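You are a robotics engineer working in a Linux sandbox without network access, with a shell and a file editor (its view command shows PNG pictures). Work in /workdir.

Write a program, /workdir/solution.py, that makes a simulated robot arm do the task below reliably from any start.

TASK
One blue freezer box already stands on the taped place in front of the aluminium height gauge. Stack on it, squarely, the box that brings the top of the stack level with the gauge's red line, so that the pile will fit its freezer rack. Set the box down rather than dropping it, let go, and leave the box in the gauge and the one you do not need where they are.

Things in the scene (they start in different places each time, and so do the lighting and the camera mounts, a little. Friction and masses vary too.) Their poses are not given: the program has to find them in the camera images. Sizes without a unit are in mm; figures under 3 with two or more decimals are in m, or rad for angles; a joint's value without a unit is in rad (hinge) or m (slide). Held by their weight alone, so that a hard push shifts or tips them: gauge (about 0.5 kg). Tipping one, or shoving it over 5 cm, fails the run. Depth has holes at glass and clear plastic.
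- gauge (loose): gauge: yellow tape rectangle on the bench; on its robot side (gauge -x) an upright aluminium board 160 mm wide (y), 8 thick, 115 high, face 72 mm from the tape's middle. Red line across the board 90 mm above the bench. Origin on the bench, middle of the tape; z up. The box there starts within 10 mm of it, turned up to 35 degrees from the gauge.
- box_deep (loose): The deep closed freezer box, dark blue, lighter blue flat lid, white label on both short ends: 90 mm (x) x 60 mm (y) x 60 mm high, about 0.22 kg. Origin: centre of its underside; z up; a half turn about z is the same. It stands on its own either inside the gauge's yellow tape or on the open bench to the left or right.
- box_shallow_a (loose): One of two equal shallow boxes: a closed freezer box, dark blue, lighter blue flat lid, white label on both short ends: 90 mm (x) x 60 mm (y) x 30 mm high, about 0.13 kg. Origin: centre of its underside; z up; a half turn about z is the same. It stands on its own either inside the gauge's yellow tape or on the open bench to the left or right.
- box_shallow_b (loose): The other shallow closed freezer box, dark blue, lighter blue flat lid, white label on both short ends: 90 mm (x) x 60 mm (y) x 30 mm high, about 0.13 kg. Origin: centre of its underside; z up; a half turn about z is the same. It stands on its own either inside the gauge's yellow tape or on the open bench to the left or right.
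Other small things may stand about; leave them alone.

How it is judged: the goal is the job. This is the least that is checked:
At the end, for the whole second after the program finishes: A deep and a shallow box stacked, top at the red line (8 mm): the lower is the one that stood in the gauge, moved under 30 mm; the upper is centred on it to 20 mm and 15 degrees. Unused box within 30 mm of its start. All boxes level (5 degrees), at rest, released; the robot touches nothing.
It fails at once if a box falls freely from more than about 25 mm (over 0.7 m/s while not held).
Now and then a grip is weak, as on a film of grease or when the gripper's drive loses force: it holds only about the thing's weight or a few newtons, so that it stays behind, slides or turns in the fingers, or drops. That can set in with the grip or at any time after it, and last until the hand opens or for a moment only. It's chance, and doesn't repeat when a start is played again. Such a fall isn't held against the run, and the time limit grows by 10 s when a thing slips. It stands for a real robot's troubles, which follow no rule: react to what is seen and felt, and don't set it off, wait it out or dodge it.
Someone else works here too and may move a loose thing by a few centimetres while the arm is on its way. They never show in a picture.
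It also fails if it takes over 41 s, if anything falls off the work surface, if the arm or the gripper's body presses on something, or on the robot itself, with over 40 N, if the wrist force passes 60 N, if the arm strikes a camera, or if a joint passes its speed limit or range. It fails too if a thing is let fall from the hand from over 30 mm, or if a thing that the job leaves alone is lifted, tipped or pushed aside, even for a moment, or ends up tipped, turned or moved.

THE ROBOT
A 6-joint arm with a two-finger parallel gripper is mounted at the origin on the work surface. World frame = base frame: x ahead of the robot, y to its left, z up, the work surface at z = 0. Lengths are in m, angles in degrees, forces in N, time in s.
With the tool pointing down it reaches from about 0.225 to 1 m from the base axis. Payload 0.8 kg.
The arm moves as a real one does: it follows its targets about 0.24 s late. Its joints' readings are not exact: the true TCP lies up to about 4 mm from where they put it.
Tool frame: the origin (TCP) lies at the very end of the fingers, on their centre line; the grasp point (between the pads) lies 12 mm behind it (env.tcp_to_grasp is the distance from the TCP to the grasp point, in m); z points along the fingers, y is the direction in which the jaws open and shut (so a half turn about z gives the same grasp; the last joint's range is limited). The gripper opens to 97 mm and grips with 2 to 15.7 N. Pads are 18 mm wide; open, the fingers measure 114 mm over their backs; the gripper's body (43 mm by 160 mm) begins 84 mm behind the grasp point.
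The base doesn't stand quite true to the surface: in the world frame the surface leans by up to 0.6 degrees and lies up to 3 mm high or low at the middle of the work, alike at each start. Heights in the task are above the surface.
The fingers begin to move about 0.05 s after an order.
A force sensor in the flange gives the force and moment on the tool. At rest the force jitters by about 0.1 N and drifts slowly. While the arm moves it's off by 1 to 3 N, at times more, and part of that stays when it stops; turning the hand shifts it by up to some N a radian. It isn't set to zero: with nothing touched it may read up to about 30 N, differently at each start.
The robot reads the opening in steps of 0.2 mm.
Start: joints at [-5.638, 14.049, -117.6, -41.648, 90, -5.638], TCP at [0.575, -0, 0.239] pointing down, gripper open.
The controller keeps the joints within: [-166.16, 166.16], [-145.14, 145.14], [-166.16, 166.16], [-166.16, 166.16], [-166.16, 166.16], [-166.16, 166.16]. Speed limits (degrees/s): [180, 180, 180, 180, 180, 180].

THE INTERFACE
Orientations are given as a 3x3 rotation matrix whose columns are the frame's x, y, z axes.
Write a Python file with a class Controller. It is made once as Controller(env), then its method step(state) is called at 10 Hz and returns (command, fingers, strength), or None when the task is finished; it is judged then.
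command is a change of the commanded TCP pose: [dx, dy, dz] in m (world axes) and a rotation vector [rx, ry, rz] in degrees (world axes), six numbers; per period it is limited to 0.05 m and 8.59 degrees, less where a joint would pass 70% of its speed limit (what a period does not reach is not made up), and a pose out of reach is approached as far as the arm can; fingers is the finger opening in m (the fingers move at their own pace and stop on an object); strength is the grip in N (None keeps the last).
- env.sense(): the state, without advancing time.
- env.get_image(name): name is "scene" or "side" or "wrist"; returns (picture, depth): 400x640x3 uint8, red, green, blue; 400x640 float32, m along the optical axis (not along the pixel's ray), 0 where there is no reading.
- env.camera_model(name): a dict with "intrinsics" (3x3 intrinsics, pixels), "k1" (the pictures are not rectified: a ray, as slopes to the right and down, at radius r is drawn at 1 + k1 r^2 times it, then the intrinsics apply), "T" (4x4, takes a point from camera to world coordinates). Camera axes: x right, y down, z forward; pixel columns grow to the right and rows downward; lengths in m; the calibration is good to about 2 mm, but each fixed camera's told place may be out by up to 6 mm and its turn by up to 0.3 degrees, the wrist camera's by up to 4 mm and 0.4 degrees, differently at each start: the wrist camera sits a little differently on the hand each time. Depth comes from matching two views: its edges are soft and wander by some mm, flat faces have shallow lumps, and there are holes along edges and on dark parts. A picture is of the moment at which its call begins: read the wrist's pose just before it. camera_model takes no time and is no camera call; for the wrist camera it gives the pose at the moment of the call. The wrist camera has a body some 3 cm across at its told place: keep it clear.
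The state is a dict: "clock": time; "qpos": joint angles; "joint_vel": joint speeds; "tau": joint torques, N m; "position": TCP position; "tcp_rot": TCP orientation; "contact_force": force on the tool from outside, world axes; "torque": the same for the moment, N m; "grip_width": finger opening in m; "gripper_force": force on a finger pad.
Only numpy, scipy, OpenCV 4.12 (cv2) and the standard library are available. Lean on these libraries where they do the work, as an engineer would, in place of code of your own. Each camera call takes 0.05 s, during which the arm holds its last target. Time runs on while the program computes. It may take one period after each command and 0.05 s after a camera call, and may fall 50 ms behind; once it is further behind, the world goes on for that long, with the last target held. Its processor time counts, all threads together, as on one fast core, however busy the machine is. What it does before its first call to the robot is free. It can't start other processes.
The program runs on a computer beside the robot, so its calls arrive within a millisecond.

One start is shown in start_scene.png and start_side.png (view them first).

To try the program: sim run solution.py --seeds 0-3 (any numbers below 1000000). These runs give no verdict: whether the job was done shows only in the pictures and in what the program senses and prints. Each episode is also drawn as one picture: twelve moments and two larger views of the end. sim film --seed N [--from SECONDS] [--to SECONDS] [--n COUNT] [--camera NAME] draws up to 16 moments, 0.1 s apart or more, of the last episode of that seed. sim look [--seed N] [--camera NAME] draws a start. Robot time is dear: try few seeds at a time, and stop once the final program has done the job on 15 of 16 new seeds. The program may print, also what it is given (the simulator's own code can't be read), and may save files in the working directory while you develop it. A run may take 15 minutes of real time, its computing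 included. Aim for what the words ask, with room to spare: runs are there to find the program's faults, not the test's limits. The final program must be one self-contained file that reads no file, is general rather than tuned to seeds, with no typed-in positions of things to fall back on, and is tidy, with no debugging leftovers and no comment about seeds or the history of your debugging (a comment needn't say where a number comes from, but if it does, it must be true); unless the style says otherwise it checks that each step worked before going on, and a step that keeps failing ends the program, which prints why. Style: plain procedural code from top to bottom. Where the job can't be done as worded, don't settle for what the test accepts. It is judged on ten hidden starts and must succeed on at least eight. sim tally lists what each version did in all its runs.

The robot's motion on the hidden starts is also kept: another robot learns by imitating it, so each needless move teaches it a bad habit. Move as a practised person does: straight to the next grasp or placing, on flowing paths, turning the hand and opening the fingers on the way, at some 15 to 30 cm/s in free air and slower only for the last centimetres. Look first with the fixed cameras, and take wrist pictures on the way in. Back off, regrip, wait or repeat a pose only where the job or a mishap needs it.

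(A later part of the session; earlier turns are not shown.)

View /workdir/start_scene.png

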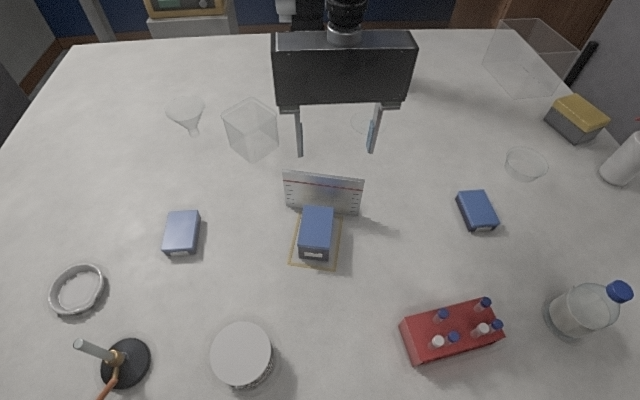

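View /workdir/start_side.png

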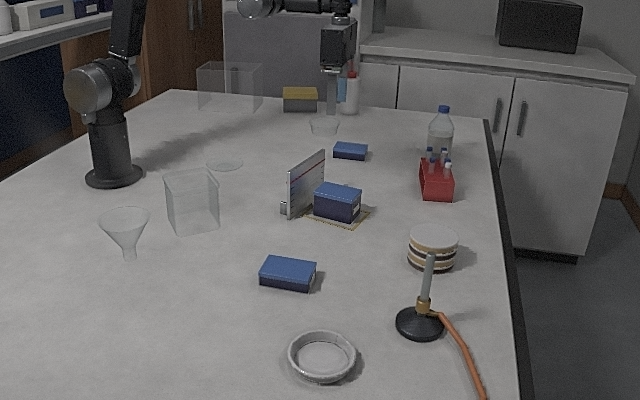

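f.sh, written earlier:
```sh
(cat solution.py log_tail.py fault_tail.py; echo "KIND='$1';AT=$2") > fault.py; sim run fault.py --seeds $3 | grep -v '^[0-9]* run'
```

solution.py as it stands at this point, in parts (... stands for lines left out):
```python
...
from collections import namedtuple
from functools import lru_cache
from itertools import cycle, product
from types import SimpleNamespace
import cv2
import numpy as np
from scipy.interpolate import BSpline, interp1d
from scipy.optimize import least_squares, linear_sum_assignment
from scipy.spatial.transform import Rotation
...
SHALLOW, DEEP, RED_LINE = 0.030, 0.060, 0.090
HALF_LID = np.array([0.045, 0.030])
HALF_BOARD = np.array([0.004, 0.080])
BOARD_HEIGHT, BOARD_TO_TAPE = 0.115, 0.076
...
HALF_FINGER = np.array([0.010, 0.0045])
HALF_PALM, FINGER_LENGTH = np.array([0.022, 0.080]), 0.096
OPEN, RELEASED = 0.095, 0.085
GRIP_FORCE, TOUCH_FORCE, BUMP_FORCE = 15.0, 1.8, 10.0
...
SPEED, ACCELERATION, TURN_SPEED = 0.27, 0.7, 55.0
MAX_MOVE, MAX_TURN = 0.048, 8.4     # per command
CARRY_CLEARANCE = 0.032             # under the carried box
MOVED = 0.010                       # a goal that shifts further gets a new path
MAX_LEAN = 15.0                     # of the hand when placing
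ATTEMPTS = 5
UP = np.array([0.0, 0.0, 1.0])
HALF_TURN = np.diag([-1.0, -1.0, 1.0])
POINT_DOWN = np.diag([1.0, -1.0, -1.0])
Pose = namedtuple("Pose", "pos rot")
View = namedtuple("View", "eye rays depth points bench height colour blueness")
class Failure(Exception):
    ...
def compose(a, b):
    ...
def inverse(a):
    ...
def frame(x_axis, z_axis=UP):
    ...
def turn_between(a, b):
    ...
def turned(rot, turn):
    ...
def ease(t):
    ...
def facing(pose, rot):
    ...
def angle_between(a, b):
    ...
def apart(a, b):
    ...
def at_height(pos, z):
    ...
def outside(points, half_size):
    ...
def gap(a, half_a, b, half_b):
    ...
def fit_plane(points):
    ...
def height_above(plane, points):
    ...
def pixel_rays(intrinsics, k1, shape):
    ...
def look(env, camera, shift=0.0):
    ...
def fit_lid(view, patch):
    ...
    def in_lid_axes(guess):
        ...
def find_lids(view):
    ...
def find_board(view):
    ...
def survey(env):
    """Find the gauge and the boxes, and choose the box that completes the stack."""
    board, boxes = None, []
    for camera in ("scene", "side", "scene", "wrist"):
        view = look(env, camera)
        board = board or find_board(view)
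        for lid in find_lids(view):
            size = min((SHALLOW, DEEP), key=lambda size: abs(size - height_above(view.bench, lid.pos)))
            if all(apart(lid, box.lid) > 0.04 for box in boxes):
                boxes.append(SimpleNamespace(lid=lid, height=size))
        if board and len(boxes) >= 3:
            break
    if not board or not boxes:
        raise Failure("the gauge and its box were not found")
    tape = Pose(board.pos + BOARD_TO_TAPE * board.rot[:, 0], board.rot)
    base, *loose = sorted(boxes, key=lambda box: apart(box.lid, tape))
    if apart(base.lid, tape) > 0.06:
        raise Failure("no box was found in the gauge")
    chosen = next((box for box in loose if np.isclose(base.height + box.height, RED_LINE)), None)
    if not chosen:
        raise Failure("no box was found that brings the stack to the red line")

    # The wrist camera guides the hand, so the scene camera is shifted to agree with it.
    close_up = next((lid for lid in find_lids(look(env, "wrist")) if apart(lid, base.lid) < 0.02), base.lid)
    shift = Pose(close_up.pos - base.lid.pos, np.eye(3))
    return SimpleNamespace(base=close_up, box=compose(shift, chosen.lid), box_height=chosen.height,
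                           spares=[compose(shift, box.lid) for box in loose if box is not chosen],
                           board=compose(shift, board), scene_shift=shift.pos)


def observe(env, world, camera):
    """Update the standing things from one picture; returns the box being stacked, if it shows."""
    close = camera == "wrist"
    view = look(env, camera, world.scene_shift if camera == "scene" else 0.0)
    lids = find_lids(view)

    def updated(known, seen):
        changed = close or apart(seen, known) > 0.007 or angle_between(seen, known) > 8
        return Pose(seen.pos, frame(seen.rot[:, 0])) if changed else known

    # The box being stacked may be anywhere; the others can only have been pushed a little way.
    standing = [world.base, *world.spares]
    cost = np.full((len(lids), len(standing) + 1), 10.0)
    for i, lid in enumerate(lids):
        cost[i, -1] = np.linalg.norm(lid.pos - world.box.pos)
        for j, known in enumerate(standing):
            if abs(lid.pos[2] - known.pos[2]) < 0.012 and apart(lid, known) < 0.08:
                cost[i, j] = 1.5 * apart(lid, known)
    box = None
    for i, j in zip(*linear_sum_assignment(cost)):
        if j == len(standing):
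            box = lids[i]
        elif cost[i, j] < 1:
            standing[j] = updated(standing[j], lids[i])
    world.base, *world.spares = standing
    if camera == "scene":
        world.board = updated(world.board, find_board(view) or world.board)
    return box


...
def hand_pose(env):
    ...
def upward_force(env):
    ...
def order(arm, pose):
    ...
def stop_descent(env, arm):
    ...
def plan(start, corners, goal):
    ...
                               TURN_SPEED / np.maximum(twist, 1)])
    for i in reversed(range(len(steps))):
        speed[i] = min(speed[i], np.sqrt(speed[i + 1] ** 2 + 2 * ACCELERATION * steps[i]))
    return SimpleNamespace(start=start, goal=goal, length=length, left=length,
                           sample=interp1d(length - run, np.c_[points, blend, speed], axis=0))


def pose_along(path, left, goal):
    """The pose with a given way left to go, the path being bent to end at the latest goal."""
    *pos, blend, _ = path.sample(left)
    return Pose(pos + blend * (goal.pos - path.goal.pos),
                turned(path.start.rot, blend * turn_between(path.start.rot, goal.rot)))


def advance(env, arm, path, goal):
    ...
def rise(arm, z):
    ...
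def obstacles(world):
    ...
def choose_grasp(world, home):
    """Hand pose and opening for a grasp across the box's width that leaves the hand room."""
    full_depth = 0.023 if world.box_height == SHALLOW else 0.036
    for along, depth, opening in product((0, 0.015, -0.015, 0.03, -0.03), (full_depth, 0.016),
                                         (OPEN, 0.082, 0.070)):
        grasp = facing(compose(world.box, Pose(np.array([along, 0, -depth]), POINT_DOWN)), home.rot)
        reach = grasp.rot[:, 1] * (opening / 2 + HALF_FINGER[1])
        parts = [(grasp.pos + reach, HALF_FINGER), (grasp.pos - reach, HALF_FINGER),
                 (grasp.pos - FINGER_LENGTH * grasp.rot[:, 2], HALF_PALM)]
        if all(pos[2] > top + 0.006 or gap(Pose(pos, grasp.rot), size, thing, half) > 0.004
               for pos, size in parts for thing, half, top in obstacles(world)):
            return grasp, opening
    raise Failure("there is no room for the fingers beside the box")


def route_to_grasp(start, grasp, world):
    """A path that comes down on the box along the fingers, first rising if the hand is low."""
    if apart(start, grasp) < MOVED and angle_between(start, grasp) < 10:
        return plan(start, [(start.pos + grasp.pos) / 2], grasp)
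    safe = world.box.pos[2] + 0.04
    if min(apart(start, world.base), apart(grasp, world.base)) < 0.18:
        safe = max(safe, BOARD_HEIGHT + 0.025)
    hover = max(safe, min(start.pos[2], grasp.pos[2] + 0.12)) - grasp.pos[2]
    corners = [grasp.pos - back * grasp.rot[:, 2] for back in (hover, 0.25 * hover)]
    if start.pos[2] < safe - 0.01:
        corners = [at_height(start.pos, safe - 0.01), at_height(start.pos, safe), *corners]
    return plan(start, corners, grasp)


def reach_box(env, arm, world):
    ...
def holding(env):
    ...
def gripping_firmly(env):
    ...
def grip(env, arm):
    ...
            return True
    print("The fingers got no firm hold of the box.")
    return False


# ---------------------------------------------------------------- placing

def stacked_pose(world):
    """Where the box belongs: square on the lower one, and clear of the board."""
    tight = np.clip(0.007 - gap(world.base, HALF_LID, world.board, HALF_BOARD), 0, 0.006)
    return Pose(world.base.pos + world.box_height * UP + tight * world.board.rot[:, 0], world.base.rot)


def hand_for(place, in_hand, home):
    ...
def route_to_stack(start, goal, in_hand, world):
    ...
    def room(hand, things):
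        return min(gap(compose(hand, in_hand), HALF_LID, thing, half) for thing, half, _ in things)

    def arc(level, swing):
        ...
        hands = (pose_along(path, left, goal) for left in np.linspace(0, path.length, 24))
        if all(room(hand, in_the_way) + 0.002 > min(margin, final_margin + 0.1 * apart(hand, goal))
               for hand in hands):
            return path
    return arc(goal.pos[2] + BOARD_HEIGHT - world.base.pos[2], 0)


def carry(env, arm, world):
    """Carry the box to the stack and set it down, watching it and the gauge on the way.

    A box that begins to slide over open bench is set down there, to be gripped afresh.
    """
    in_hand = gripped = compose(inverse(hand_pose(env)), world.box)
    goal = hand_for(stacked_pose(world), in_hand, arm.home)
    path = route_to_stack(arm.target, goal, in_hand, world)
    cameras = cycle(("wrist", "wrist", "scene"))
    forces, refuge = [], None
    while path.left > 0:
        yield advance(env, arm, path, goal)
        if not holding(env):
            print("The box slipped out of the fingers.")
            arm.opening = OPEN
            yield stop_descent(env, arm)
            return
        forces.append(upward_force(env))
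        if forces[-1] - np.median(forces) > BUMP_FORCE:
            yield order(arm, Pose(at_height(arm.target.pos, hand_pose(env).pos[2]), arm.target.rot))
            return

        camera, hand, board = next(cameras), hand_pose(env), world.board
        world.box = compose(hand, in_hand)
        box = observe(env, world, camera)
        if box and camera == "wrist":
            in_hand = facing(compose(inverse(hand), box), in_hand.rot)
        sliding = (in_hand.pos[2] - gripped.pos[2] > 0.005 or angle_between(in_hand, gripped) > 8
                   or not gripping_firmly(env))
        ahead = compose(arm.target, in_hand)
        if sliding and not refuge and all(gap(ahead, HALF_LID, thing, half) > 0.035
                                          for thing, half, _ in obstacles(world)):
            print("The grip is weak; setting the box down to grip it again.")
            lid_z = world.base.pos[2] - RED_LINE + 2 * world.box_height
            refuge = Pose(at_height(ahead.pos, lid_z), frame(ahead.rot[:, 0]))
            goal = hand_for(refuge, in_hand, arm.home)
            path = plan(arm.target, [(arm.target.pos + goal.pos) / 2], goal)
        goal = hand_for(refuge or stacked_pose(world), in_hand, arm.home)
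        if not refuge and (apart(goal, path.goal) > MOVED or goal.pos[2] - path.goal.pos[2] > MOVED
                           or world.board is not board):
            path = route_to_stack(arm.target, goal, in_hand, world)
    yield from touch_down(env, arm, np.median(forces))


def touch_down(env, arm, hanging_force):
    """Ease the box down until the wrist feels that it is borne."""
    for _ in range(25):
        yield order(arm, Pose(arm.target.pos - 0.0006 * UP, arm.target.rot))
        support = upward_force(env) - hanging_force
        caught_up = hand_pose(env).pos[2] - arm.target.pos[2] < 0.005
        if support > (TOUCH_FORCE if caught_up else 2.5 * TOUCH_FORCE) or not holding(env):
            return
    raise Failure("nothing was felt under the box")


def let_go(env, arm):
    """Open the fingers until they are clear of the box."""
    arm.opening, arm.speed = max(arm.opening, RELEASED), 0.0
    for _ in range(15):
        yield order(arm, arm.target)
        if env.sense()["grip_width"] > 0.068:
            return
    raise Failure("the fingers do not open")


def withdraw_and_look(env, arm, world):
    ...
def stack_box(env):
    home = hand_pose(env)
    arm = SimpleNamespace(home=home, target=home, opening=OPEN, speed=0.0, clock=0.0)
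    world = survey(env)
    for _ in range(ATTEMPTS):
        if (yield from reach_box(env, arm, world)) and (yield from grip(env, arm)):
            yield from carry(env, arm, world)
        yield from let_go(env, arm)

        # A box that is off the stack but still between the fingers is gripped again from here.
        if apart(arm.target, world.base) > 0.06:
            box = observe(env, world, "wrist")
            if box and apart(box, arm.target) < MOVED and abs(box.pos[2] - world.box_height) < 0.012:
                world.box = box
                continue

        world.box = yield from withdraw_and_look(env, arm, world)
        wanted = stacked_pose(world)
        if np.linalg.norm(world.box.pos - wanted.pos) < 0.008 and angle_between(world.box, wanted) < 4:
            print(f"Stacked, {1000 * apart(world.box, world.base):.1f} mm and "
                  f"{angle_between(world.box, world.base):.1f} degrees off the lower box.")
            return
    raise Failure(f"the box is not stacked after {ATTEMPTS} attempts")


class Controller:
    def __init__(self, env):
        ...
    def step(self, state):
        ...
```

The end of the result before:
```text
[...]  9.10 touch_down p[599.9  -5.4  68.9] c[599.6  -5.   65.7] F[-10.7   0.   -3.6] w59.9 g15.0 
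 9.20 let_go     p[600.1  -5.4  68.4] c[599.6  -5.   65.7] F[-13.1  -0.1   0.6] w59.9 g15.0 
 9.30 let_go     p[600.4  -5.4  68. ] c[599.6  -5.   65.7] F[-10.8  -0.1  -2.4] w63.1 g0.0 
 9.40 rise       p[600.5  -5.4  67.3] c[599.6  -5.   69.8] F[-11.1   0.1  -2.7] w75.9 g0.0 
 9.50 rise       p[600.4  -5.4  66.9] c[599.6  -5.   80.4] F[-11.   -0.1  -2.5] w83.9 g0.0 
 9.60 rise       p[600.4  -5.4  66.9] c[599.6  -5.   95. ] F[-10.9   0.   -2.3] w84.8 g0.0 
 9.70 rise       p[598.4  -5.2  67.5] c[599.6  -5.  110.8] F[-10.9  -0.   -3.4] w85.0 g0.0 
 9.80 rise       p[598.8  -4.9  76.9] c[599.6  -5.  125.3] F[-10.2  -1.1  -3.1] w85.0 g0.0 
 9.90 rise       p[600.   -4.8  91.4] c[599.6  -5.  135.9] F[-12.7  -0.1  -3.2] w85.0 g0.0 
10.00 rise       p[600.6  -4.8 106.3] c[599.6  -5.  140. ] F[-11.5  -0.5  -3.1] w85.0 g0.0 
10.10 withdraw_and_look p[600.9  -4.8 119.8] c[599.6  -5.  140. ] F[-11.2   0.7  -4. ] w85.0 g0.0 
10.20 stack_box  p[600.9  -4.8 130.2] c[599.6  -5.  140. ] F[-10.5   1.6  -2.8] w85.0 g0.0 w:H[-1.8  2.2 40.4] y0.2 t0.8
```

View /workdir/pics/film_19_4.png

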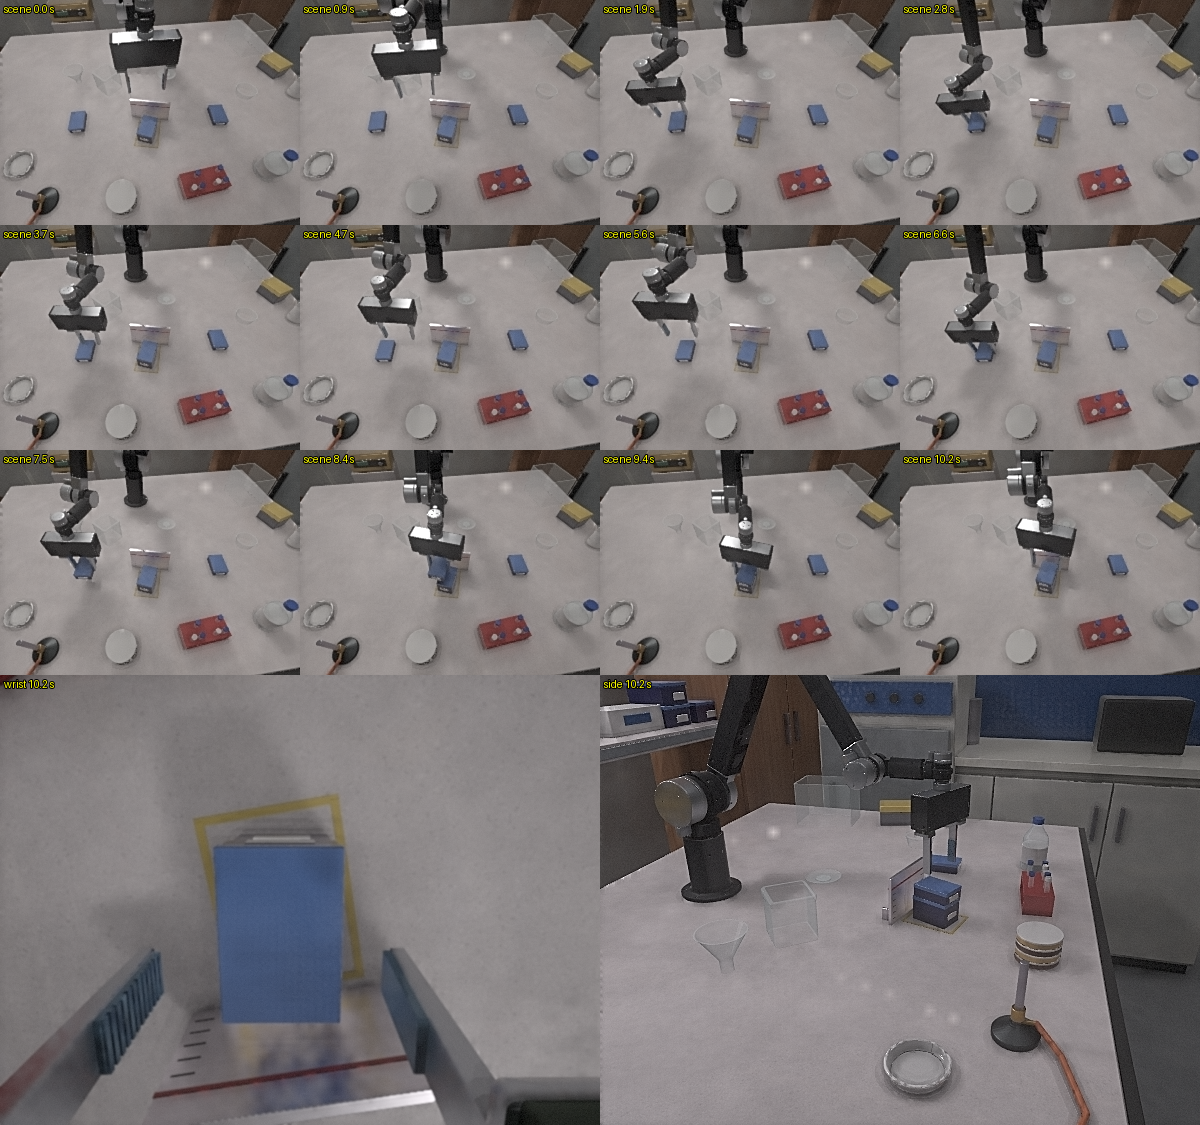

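```bash
cd /workdir; cat > edit.py <<'E'
s=open('solution.py').read()
def rep(a,b):
    global s
    assert s.count(a)==1,a
    s=s.replace(a,b)
rep('''    def updated(known, seen):
        changed = close or apart(seen, known) > 0.007 or''','''    def updated(known, seen, noise):
        changed = apart(seen, known) > noise or''')
rep('''    close = camera == "wrist"
''','')
rep('updated(standing[j], lids[i])','updated(standing[j], lids[i], 0.0 if camera == "wrist" else 0.007)')
rep('find_board(view) or world.board)','find_board(view) or world.board, 0.015)')
rep('0.023 if world','0.022 if world')
s=s[:s.index('def carry(')]+'''def carry(env, arm, world):
    """Carry the box to the stack and set it down, watching it and the gauge on the way.

    A box whose grip weakens over open bench is set down there, to be gripped afresh.
    """
    in_hand = gripped = compose(inverse(hand_pose(env)), world.box)
    goal = hand_for(stacked_pose(world), in_hand, arm.home)
    path = route_to_stack(arm.target, goal, in_hand, world)
    cameras = cycle(("wrist", "wrist", "scene"))
    forces, refuge = [], None
    while path.left > 0:
        yield advance(env, arm, path, goal)
        camera, hand, board = next(cameras), hand_pose(env), world.board
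        forces.append(upward_force(env))
        if forces[-1] - np.median(forces) > BUMP_FORCE:
            print("The box touched down early.")
            yield order(arm, Pose(at_height(arm.target.pos, hand.pos[2]), arm.target.rot))
            return

        world.box = compose(hand, in_hand)
        box = observe(env, world, camera)
        if box and camera == "wrist":
            in_hand = facing(compose(inverse(hand), box), in_hand.rot)
        if not holding(env) or in_hand.pos[2] > 0.005:
            print("The box slipped out of the fingers.")
            arm.opening = RELEASED
            yield stop_descent(env, arm)
            return

        weak = (not gripping_firmly(env) or in_hand.pos[2] - gripped.pos[2] > 0.005
                or angle_between(in_hand, gripped) > 8)
        ahead = compose(arm.target, in_hand)
        if weak and not refuge and room_around(ahead, obstacles(world)) > 0.035:
            print("The grip is weak; setting the box down to grip it again.")
            bench_z = world.base.pos[2] - world.base_height
            refuge = Pose(at_height(ahead.pos, bench_z + world.box_height), frame(ahead.rot[:, 0]))
            path = plan_straight(arm.target, hand_for(refuge, in_hand, arm.home))
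        goal = hand_for(refuge or stacked_pose(world), in_hand, arm.home)
        if not refuge and (np.linalg.norm(goal.pos - path.goal.pos) > MOVED or world.board is not board):
            path = route_to_stack(arm.target, goal, in_hand, world)
    yield from touch_down(env, arm, world, in_hand, np.median(forces))


def touch_down(env, arm, world, in_hand, hanging_force):
    """Ease the box down until it is felt to be borne or, in a weak grip, is seen to ride up."""
    for period in range(25):
        yield order(arm, Pose(arm.target.pos - 0.0007 * UP, arm.target.rot))
        hand = hand_pose(env)
        caught_up = hand.pos[2] - arm.target.pos[2] < 0.005
        support = upward_force(env) - hanging_force
        if support > (TOUCH_FORCE if caught_up else 2.5 * TOUCH_FORCE) or not holding(env):
            return
        box = observe(env, world, "wrist") if period > 5 else None
        if box and compose(inverse(hand), box).pos[2] < in_hand.pos[2] - 0.0015:
            return
    raise Failure("nothing was felt under the box")


'''+s[s.index('def let_go('):]
rep('box_height=chosen.height,\n','\n                           base_height=base.height, box_height=chosen.height,\n')
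s=s.replace('chosen.lid), \n','chosen.lid),\n')
rep('''        return min(gap(compose(hand, in_hand), HALF_LID, thing, half) for thing, half, _ in things)
''','''        return room_around(compose(hand, in_hand), things)
''')
rep('''def stacked_pose(''','''def room_around(box, things):
    return min(gap(box, HALF_LID, thing, half) for thing, half, _ in things)


def stacked_pose(''')
rep('plan(start, [(start.pos + grasp.pos) / 2], grasp)','plan_straight(start, grasp)')
rep('def pose_along(','''def plan_straight(start, goal):
    return plan(start, [(start.pos + goal.pos) / 2], goal)


def pose_along(''')
rep("# A box that is off the stack but still between the fingers is gripped again from here.","# A box seen standing on the bench is fetched again from here, without withdrawing first.")
rep("box and apart(box, arm.target) < MOVED and abs(","box and box.rot[2, 2] > 0.99 and abs(")
open('solution.py','w').write(s)
E
python3 edit.py; sh f.sh weak 1 0;  sh f.sh drop 10 3-4; sh f.sh drop 11 3-4
```

```text
seed 0: ran (10.0 s)
  peaks (forces smoothed over 0.04 s; joint_speed as a share of its limit): {'wrist_N': 9.44, 'joint_speed': 0.24}
  printed:
    base [566.5 -28.2  33.2] y-14.0 t0.0 box [518.8 333.9  66.3] y-8.9 t0.0 board [487.3  -9.1  -3.6] y-16.9 t0.0 gap 30.8
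    The grip is weak; setting the box down to grip it again.
    Stacked, 1.3 mm and 0.2 degrees off the lower box.
    tag 0.906728
seed 0 drawn, picture: /workdir/pics/film_20_0.png
seed 3: ran (8.52 s, 0.07 s of it while the program computed)
  peaks (forces smoothed over 0.04 s; joint_speed as a share of its limit): {'wrist_N': 6.19, 'joint_speed': 0.17}
  printed:
    base [506.  -35.5  33.2] y13.1 t0.0 box [ 510.3 -305.    62.2] y-5.3 t0.0 board [432.6 -38.    4.8] y3.1 t0.0 gap 19.9
    The box slipped out of the fingers.
    Stopped: the box is nowhere to be seen with its lid up.
    tag 0.925317
seed 4: ran (9.75 s, 0.05 s of it while the program computed)
  peaks (forces smoothed over 0.04 s; joint_speed as a share of its limit): {'wrist_N': 6.57, 'joint_speed': 0.33}
  printed:
    base [596.2  -3.3  60.3] y-23.6 t0.0 box [ 509.3 -291.4   27.9] y0.3 t0.0 board [519.   15.8  -4.2] y-14.3 t0.0 gap 26.3
    The box slipped out of the fingers.
    Stacked, 0.9 mm and 0.0 degrees off the lower box.
    tag 0.922889
seed 3 drawn, picture: /workdir/pics/film_22_3.png
seed 4 drawn, picture: /workdir/pics/film_22_4.png
seed 3: ran (6.85 s)
  peaks (forces smoothed over 0.04 s; joint_speed as a share of its limit): {'wrist_N': 7.71, 'joint_speed': 0.17}
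  printed:
    base [506.  -35.5  33.2] y13.1 t0.0 box [ 510.3 -305.    62.2] y-5.3 t0.0 board [432.6 -38.    4.8] y3.1 t0.0 gap 19.9
    Stacked, 4.1 mm and 0.1 degrees off the lower box.
    tag 0.925317
seed 4: ran (8.65 s, 0.05 s of it while the program computed)
  peaks (forces smoothed over 0.04 s; joint_speed as a share of its limit): {'wrist_N': 10.39, 'joint_speed': 0.32}
  printed:
    base [596.2  -3.3  60.3] y-23.6 t0.0 box [ 509.3 -291.4   27.9] y0.3 t0.0 board [519.   15.8  -4.2] y-14.3 t0.0 gap 26.3
    The box slipped out of the fingers.
    Stopped: the box is nowhere to be seen with its lid up.
    tag 0.922889
seed 3 drawn, picture: /workdir/pics/film_24_3.png
seed 4 drawn, picture: /workdir/pics/film_24_4.png
```

View /workdir/pics/film_22_3.png

View /workdir/pics/film_24_4.png

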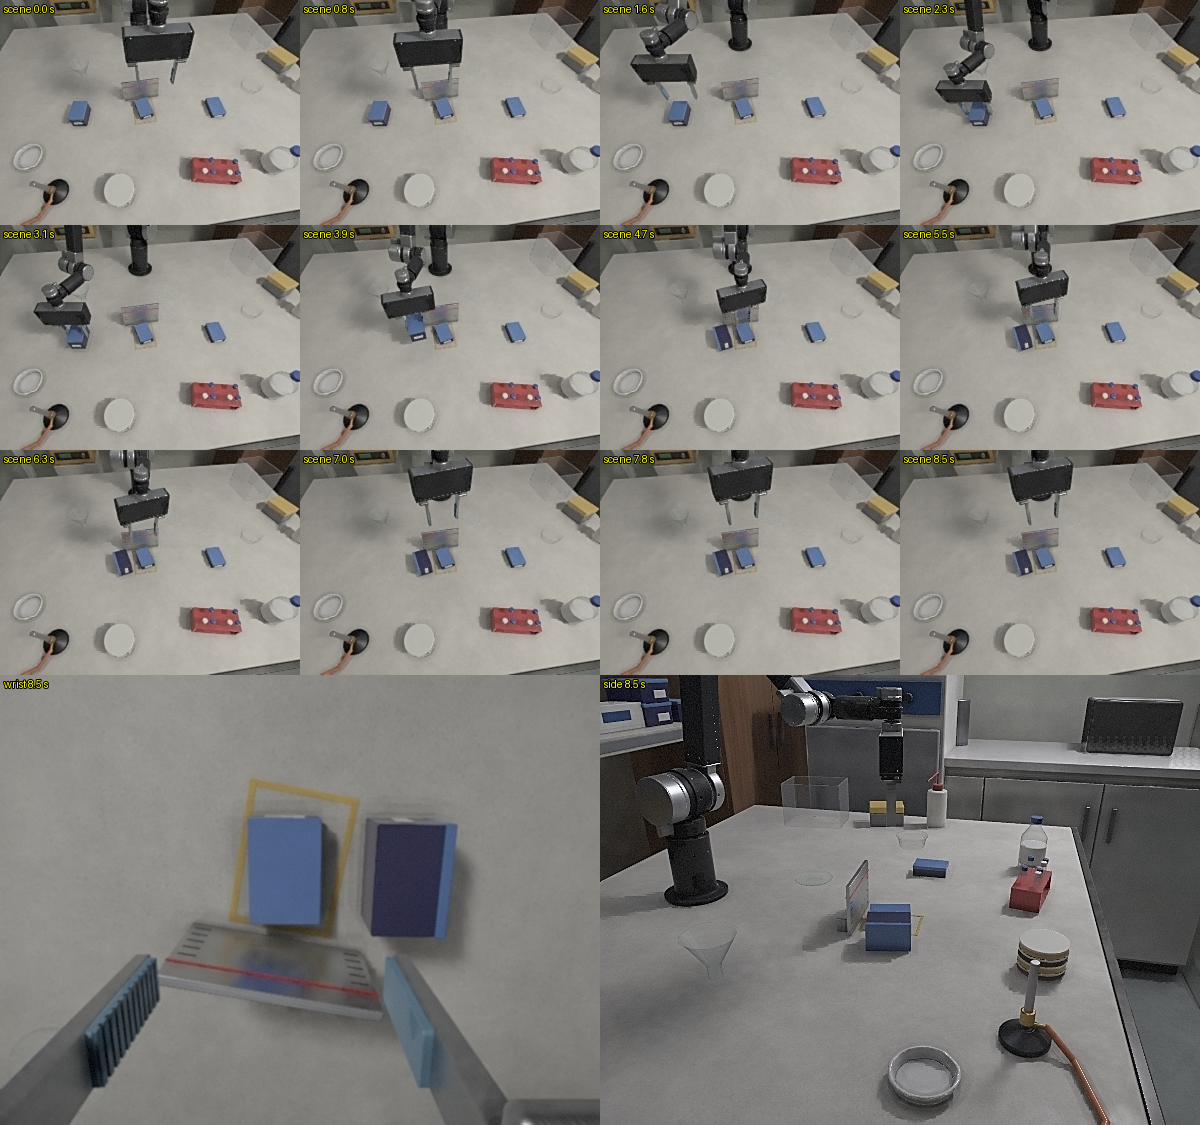

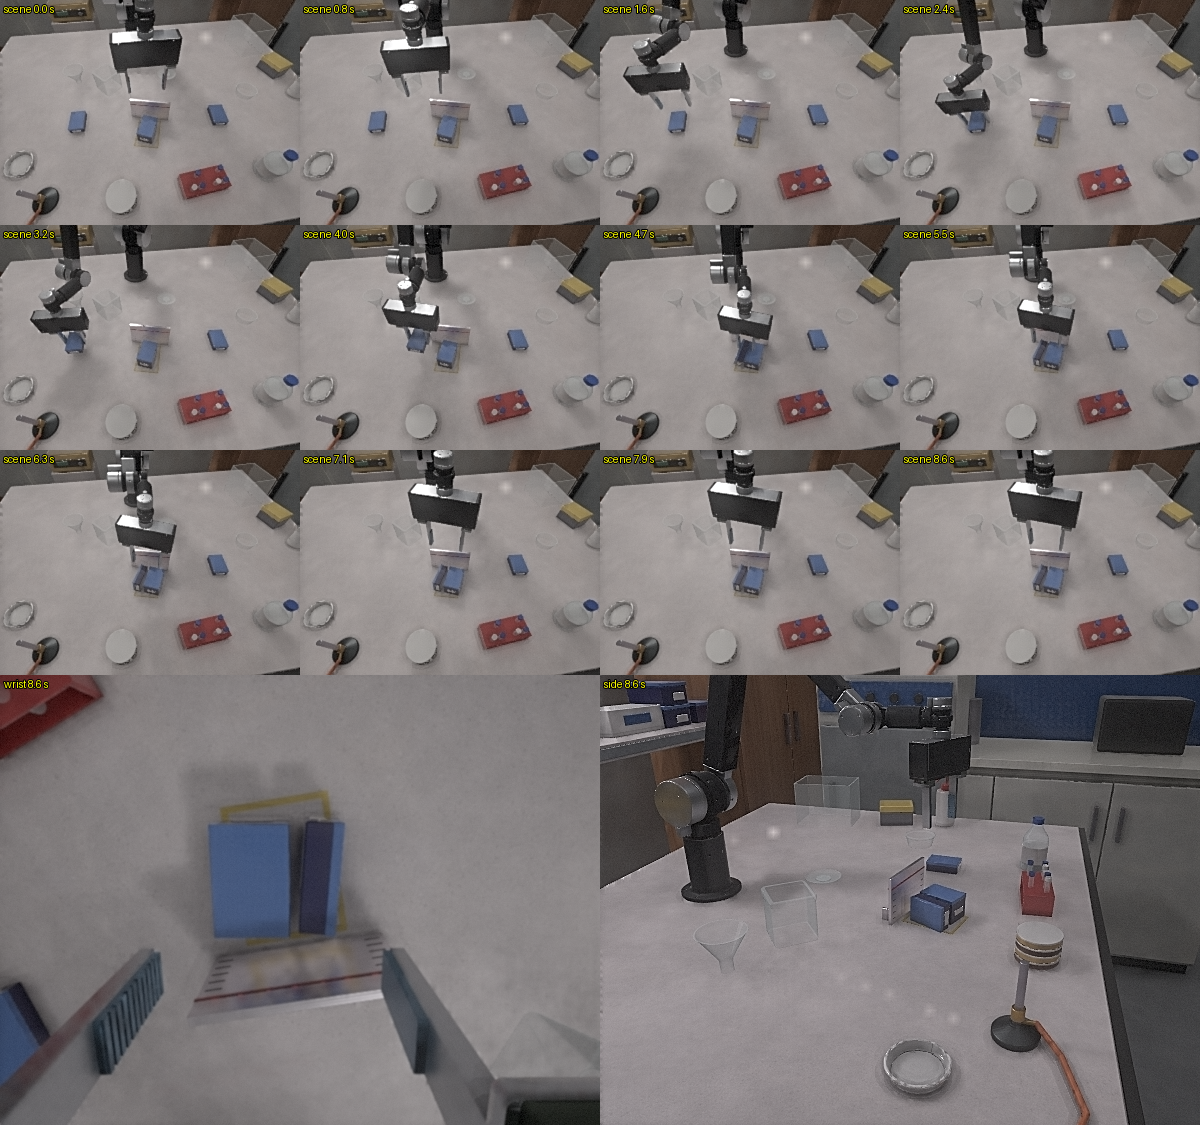

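```bash
cd /workdir; cat > nudge_tail.py <<'E'

_fl0=_fl
def _fl(v):
    L=_fl0(v)
    if FR[-1][0]<AT:
        L=[Pose(l.pos+[.015,.03,0],turned(l.rot,[0,0,12])) if ((abs(l.pos[1])>.15) if KIND=='box' else (abs(l.pos[1])<.1 and l.pos[2]<.075)) else l for l in L]
    return L
E
cat > n.sh <<'E'
(cat solution.py log_tail.py nudge_tail.py; echo "KIND='$1';AT=$2") > fault.py; sim run fault.py --seeds $3 | grep -v '^[0-9]* run'
E
sh n.sh box 1.3 4; sh n.sh box 1.75 3; sh n.sh base 4.0 2; for t in 0.922889 0.925317; do echo; sed -n 6,24p data/log_$t.txt | cut -c1-170; done;  sed -n 22,45p data/log_0.926098.txt | cut -c1-190
```

```text
seed 4: ran (7.55 s)
  peaks (forces smoothed over 0.04 s; joint_speed as a share of its limit): {'wrist_N': 6.9, 'joint_speed': 0.32}
  printed:
    base [596.2  -3.3  60.3] y-23.6 t0.0 box [ 524.3 -261.4   27.9] y12.3 t0.0 board [519.   15.8  -4.2] y-14.3 t0.0 gap 26.3
    The box was moved; following it.
    Stacked, 0.6 mm and 0.2 degrees off the lower box.
    tag 0.922889
seed 4 drawn, picture: /workdir/pics/film_25_4.png
seed 3: ran (8.0 s, 0.05 s of it while the program computed)
  peaks (forces smoothed over 0.04 s; joint_speed as a share of its limit): {'wrist_N': 7.83, 'joint_speed': 0.2}
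  printed:
    base [506.  -35.5  33.2] y13.1 t0.0 box [ 525.3 -275.    62.2] y6.7 t0.0 board [432.6 -38.    4.8] y3.1 t0.0 gap 19.9
    The box was moved; following it.
    Stacked, 0.1 mm and 0.1 degrees off the lower box.
    tag 0.925317
seed 3 drawn, picture: /workdir/pics/film_26_3.png
seed 2: ran (7.86 s, 0.06 s of it while the program computed)
  peaks (forces smoothed over 0.04 s; joint_speed as a share of its limit): {'wrist_N': 6.97, 'joint_speed': 0.46}
  printed:
    base [541.6   3.1  31.8] y15.9 t0.0 box [488.  314.1  65.6] y-26.2 t0.0 board [448.7  -8.9   3.8] y-14.3 t0.0 gap 29.0
    Stacked, 0.6 mm and 0.4 degrees off the lower box.
    tag 0.926098
seed 2 drawn, picture: /workdir/pics/film_27_2.png

 0.80 reach_box  p[562.  -78.7 209.7] c[ 541.5 -176.5  162.4] F[-9.3 -0.4 -1.6] w95.0 g0.0 w:[595.6  -4.4  60.2] y-23.1 t0.0 | [ 525.8 -261.1   28.1] y11.5 t0.0
 0.95 reach_box  p[ 555.6 -114.6  194.4] c[ 534.9 -211.5  142.8] F[-9.7 -0.6 -4.5] w95.0 g0.0 w:[595.2  -4.9  60.2] y-23.3 t0.0 | [ 525.5 -261.4   28.1] y11.7 t0.0
 1.10 reach_box  p[ 549.  -150.7  177.9] c[ 528.5 -244.4  119.2] F[-9.6 -0.1 -2. ] w95.0 g0.0 w:[595.   -5.6  60.2] y-23.4 t0.0 | [ 525.2 -262.1   28. ] y12.1 t0.0
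 1.25 reach_box  p[ 542.5 -186.2  159.7] c[ 525.1 -262.3   89. ] F[-9.7 -0.5 -2.9] w95.0 g0.0 w:[594.3  -6.4  60.1] y-23.6 t0.0 | [ 525.1 -262.3   27.9] y12.1 t0.0
 1.40 reach_box  p[ 535.7 -220.1  138.4] c[ 512.2 -288.    77.6] F[-9.5 -1.3 -4. ] w95.0 g0.0 w:[ 509.9 -292.8   27.9] y-0.0 t0.0
 1.55 reach_box  p[ 529.8 -246.4  112.3] c[ 509.8 -292.9   59.3] F[-10.1  -1.4  -3.8] w95.0 g0.0 w:[ 509.8 -293.    27.8] y-0.3 t0.0
 1.70 reach_box  p[ 521.3 -270.3   91.8] c[ 509.5 -293.5   29.9] F[-10.3  -1.4  -3.7] w95.0 g0.0 w:[ 509.5 -293.5   27.7] y-0.2 t0.0
 1.85 reach_box  p[ 515.4 -286.    74.3] c[ 509.3 -293.6   13. ] F[-9.5 -0.4 -2.7] w95.0 g0.0 w:H[-7.1  6.7 46.7] y7.2 t0.3
 2.00 reach_box  p[ 512.3 -291.9   50.7] c[ 509.1 -294.     6.2] F[-10.1  -1.4  -2. ] w95.0 g0.0 w:H[-3.4  1.8 23.3] y3.2 t0.3
 2.15 reach_box  p[ 510.8 -293.5   28.7] c[ 509.3 -294.1    5.3] F[-10.9   0.5  -2.8] w95.0 g0.0 w:H[-1.5  0.5  1.4] y1.1 t0.1
 2.30 grip       p[ 509.9 -293.8   14.9] c[ 509.3 -294.1    5.3] F[-11.   -0.7  -3.2] w95.0 g0.0 w:H[ -0.5   0.3 -12.4] y0.4 t0.1
 2.45 grip       p[ 509.5 -293.7    8.9] c[ 509.3 -294.1    5.3] F[-10.2  -1.2  -2.3] w91.7 g0.0 
 2.55 grip       p[ 509.5 -293.8    7.5] c[ 509.3 -294.1    5.3] F[-10.5  -0.6  -3. ] w79.0 g0.0 
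 2.65 grip       p[ 509.4 -293.8    6.8] c[ 509.3 -294.1    5.3] F[-10.6  -0.4  -2.5] w64.4 g0.0 
 2.75 carry      p[ 509.6 -293.7    6.7] c[ 509.3 -293.9   12.3] F[-11.9   0.9   0.7] w59.9 g15.0 
 2.85 carry      p[ 509.7 -293.7    6.7] c[ 510.8 -289.    38. ] F[-12.1   1.    0.8] w59.9 g15.0 w:H[  0.1   1.6 -20.5] y0.1 t0.2
 3.00 carry      p[ 509.1 -293.3    6.7] c[ 516.3 -270.5   67.4] F[-10.2  -1.1  -3.3] w59.9 g15.0 w:H[  0.1   1.6 -20.5] y0.0 t0.1
 3.15 carry      p[ 509.1 -293.2   21.1] c[ 524.8 -241.6   86.3] F[-10.5  -1.2  -4.5] w59.9 g15.0 s:[596.3  -3.4  60.2] y-23.9 t0.0
 3.30 carry      p[ 512.9 -284.3   47.2] c[ 536.  -204.    97.2] F[-9.5 -1.3 -3.7] w59.9 g15.0 w:H[  0.    1.6 -20.5] y0.0 t0.1

 0.85 reach_box  p[562.5 -80.1 212.8] c[ 541.6 -180.4  169.4] F[ 4.1  2.5 -0.5] w95.0 g0.0 w:[505.6 -36.5  33.5] y13.3 t0.0 | [ 524.3 -275.5   61.1] y6.6 t0.0
 1.00 reach_box  p[ 556.1 -116.6  198.8] c[ 534.7 -216.8  152. ] F[ 4.   0.9 -0.1] w95.0 g0.0 w:[505.1 -36.7  33.7] y13.0 t0.0 | [ 524.  -275.7   61.2] y5.3 t0.0
 1.15 reach_box  p[ 549.3 -153.7  183.8] c[ 528.3 -251.9  131.4] F[3.6 0.8 0. ] w95.0 g0.0 w:[504.6 -37.2  33.8] y13.5 t0.0 | [ 523.8 -276.5   61.3] y5.8 t0.0
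 1.30 reach_box  p[ 542.5 -190.6  167.6] c[ 523.6 -276.4  103.7] F[4.1 0.1 0.3] w95.0 g0.0 w:[504.6 -37.4  33.9] y13.1 t0.0 | [ 523.6 -276.7   61.5] y6.0 t0.0
 1.45 reach_box  p[ 534.3 -225.6  147.7] c[ 523.5 -277.    87.1] F[ 5.3 -0.3  1. ] w95.0 g0.0 w:[505.5 -39.   34. ] y12.6 t0.0 | [ 523.5 -277.    61.5] y5.2 t0.0
 1.60 reach_box  p[ 526.5 -254.3  123. ] c[ 523.6 -277.5   54.7] F[ 3.4 -1.3  1.7] w95.0 g0.0 w:[ 523.6 -277.5   61.6] y5.3 t0.0
 1.75 reach_box  p[ 523.2 -269.3  101.5] c[ 523.6 -277.5   99.8] F[ 4.4 -0.8  1.6] w95.0 g0.0 w:[ 508.5 -307.9   61.6] y-6.8 t0.0
 1.90 reach_box  p[ 523.9 -275.6   78.4] c[ 520.5 -283.8   99.8] F[ 4.1 -1.  -1.4] w95.0 g0.0 
 2.00 reach_box  p[ 522.1 -275.9   75.4] c[ 510.4 -304.4   89.1] F[ 3.4  0.3 -0.6] w95.0 g0.0 w:H[-16.1  31.   13.7] y12.0 t0.4
 2.15 reach_box  p[ 520.2 -279.2   88.7] c[ 508.5 -308.    71.8] F[3.6 0.6 0.8] w95.0 g0.0 w:H[-14.2  27.8  27.1] y11.8 t0.3
 2.30 reach_box  p[ 516.2 -292.5   93.4] c[ 508.2 -308.3   42.1] F[ 5.  -0.2  0.1] w95.0 g0.0 w:H[-8.9 15.3 31.7] y9.9 t0.1
 2.45 reach_box  p[ 512.5 -303.6   86.1] c[ 508.  -308.3   30. ] F[ 3.8 -0.4  0.9] w95.0 g0.0 w:H[-4.6  4.7 24.4] y6.2 t0.5
 2.60 reach_box  p[ 511.9 -308.9   65.6] c[ 508.  -308.5   25.6] F[ 4.4  0.1 -0.5] w95.0 g0.0 w:H[-3.9 -0.1  3.9] y3.0 t0.6
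 2.75 grip       p[ 511.7 -310.7   46.5] c[ 508.  -308.5   25.6] F[ 4.5 -0.2  0.2] w95.0 g0.0 w:H[ -3.4  -1.5 -15.1] y1.0 t0.5
 2.90 grip       p[ 510.9 -310.3   34.5] c[ 508.  -308.5   25.6] F[ 4.2 -0.3 -0.1] w91.7 g0.0 
 3.00 grip       p[ 509.8 -309.5   30.3] c[ 508.  -308.5   25.6] F[ 4.  -0.4  0.1] w79.0 g0.0 
 3.10 grip       p[ 509.3 -309.1   28.5] c[ 508.  -308.5   25.6] F[ 4.  -0.6  0.4] w64.4 g0.0 
 3.20 carry      p[ 509.6 -308.8   28.2] c[ 508.  -308.3   32.6] F[2.8 1.4 6.5] w59.9 g15.0 
 3.30 carry      p[ 509.6 -308.9   28.2] c[ 508.8 -303.    58.2] F[2.7 1.1 7. ] w59.9 g15.0 w:H[ -0.7   1.8 -33.4] y-0.1 t0.3
 3.06 carry      p[490.3 318.3  28.9] c[502.4 292.8  77.2] F[  0.3  -3.6 -10.3] w59.9 g15.0 w:H[ -0.5   2.1 -33.9] y0.1 t0.1
 3.21 carry      p[489.5 316.4  41.1] c[516.2 264.9  87.5] F[ -1.3  -4.  -15.3] w59.9 g15.0 s:[541.6   2.5  32.2] y13.0 t0.0
 3.36 carry      p[497.4 305.4  63.5] c[533.9 228.9  90.2] F[ -1.1  -3.3 -13.8] w59.9 g15.0 w:H[ -0.7   2.  -33.8] y0.2 t0.1
 3.51 carry      p[508.8 284.5  79.3] c[548.4 193.7  90.2] F[ -0.2  -2.5 -13.5] w59.9 g15.0 w:H[ -0.6   2.1 -33.8] y0.2 t0.3
 3.66 carry      p[523.3 254.9  87.1] c[558.2 156.9  90.2] F[ -1.4  -3.8 -14.9] w59.9 g15.0 s:[541.1   3.7  32.2] y14.7 t0.0
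 3.81 carry      p[538.1 220.9  89.8] c[561.7 116.8  90.3] F[ -1.3  -1.4 -13.6] w59.9 g15.0 w:H[ -0.7   2.1 -33.8] y0.2 t0.3
 3.96 carry      p[551.6 185.2  91. ] c[556.7  76.9  90.2] F[  0.5  -2.4 -14.2] w59.9 g15.0 w:H[ -0.6   2.1 -33.9] y0.3 t0.3
 4.11 carry      p[558.6 146.8  90.8] c[545.2  38.   89.6] F[ -0.6  -2.8 -14.1] w59.9 g15.0 s:[525.9 -26.7  31.8] y2.3 t0.0
 4.26 carry      p[559.5 107.   90.8] c[535.6   0.5  86.7] F[  1.8  -2.7 -14.4] w59.9 g15.0 w:H[ -0.7   2.1 -33.8] y0.1 t0.3 | [528.2 -25.3  31.6] y3.8 t0.0
 4.41 carry      p[553.2  67.3  90.5] c[528.5 -24.   75.7] F[ -1.3  -2.6 -14.6] w59.9 g15.0 w:H[ -0.6   2.1 -33.8] y0.2 t0.3 | [527.9 -26.1  31.4] y3.9 t0.0
 4.56 carry      p[544.4  29.3  88.9] c[528.5 -24.   62.6] F[  0.7  -2.4 -14.8] w59.9 g15.0 s:H[ -1.7   1.5 -35.1] y0.4 t0.4 | [526.1 -24.   32.3] y2.1 t0.0
 4.71 carry      p[537.2  -1.7  86. ] c[528.8 -24.2  57.6] F[ -0.1  -4.4 -12.9] w59.9 g15.0 w:H[ -0.6   2.  -33.9] y0.3 t0.8
 4.86 touch_down p[533.  -16.9  75.9] c[528.8 -24.2  56.9] F[  0.6  -3.5 -14.9] w59.9 g15.0 w:H[ -0.7   2.  -33.8] y0.2 t0.9
 5.01 touch_down p[530.3 -21.7  64.6] c[528.8 -24.2  56.2] F[ -0.1  -3.4 -15.3] w59.9 g15.0 
 5.11 touch_down p[529.6 -22.9  60.7] c[528.8 -24.2  55.5] F[  0.1  -3.8 -14.8] w59.9 g15.0 
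 5.21 touch_down p[529.5 -23.5  58.9] c[528.8 -24.2  54.8] F[ -0.5  -3.6 -13.9] w59.9 g15.0 
 5.31 touch_down p[529.5 -23.9  57.8] c[528.8 -24.2  54.1] F[ -0.4  -2.7 -14.2] w59.9 g15.0 
 5.41 let_go     p[529.9 -23.9  57.3] c[528.8 -24.2  54.1] F[-3.  -1.3 -6.9] w59.9 g15.0 
 5.51 let_go     p[529.9 -24.1  56.8] c[528.8 -24.2  54.1] F[ -1.2  -3.  -11.9] w63.1 g0.0 
 5.61 rise       p[529.8 -24.3  55.7] c[528.8 -24.2  57.8] F[ -0.5  -3.1 -12.3] w75.9 g0.0 
 5.71 rise       p[529.7 -24.4  55.3] c[528.8 -24.2  67.5] F[ -0.3  -3.2 -11.9] w83.9 g0.0 
 5.81 rise       p[529.7 -24.4  55.3] c[528.8 -24.2  81.3] F[ -0.4  -3.1 -11.8] w84.8 g0.0 
 5.91 rise       p[527.8 -24.2  56.1] c[528.8 -24.2  97. ] F[ -0.   -3.4 -12.9] w85.0 g0.0 
 6.01 rise       p[526.9 -24.1  64.3] c[528.8 -24.2 112.8] F[ -0.4  -3.2 -13.7] w85.0 g0.0
```

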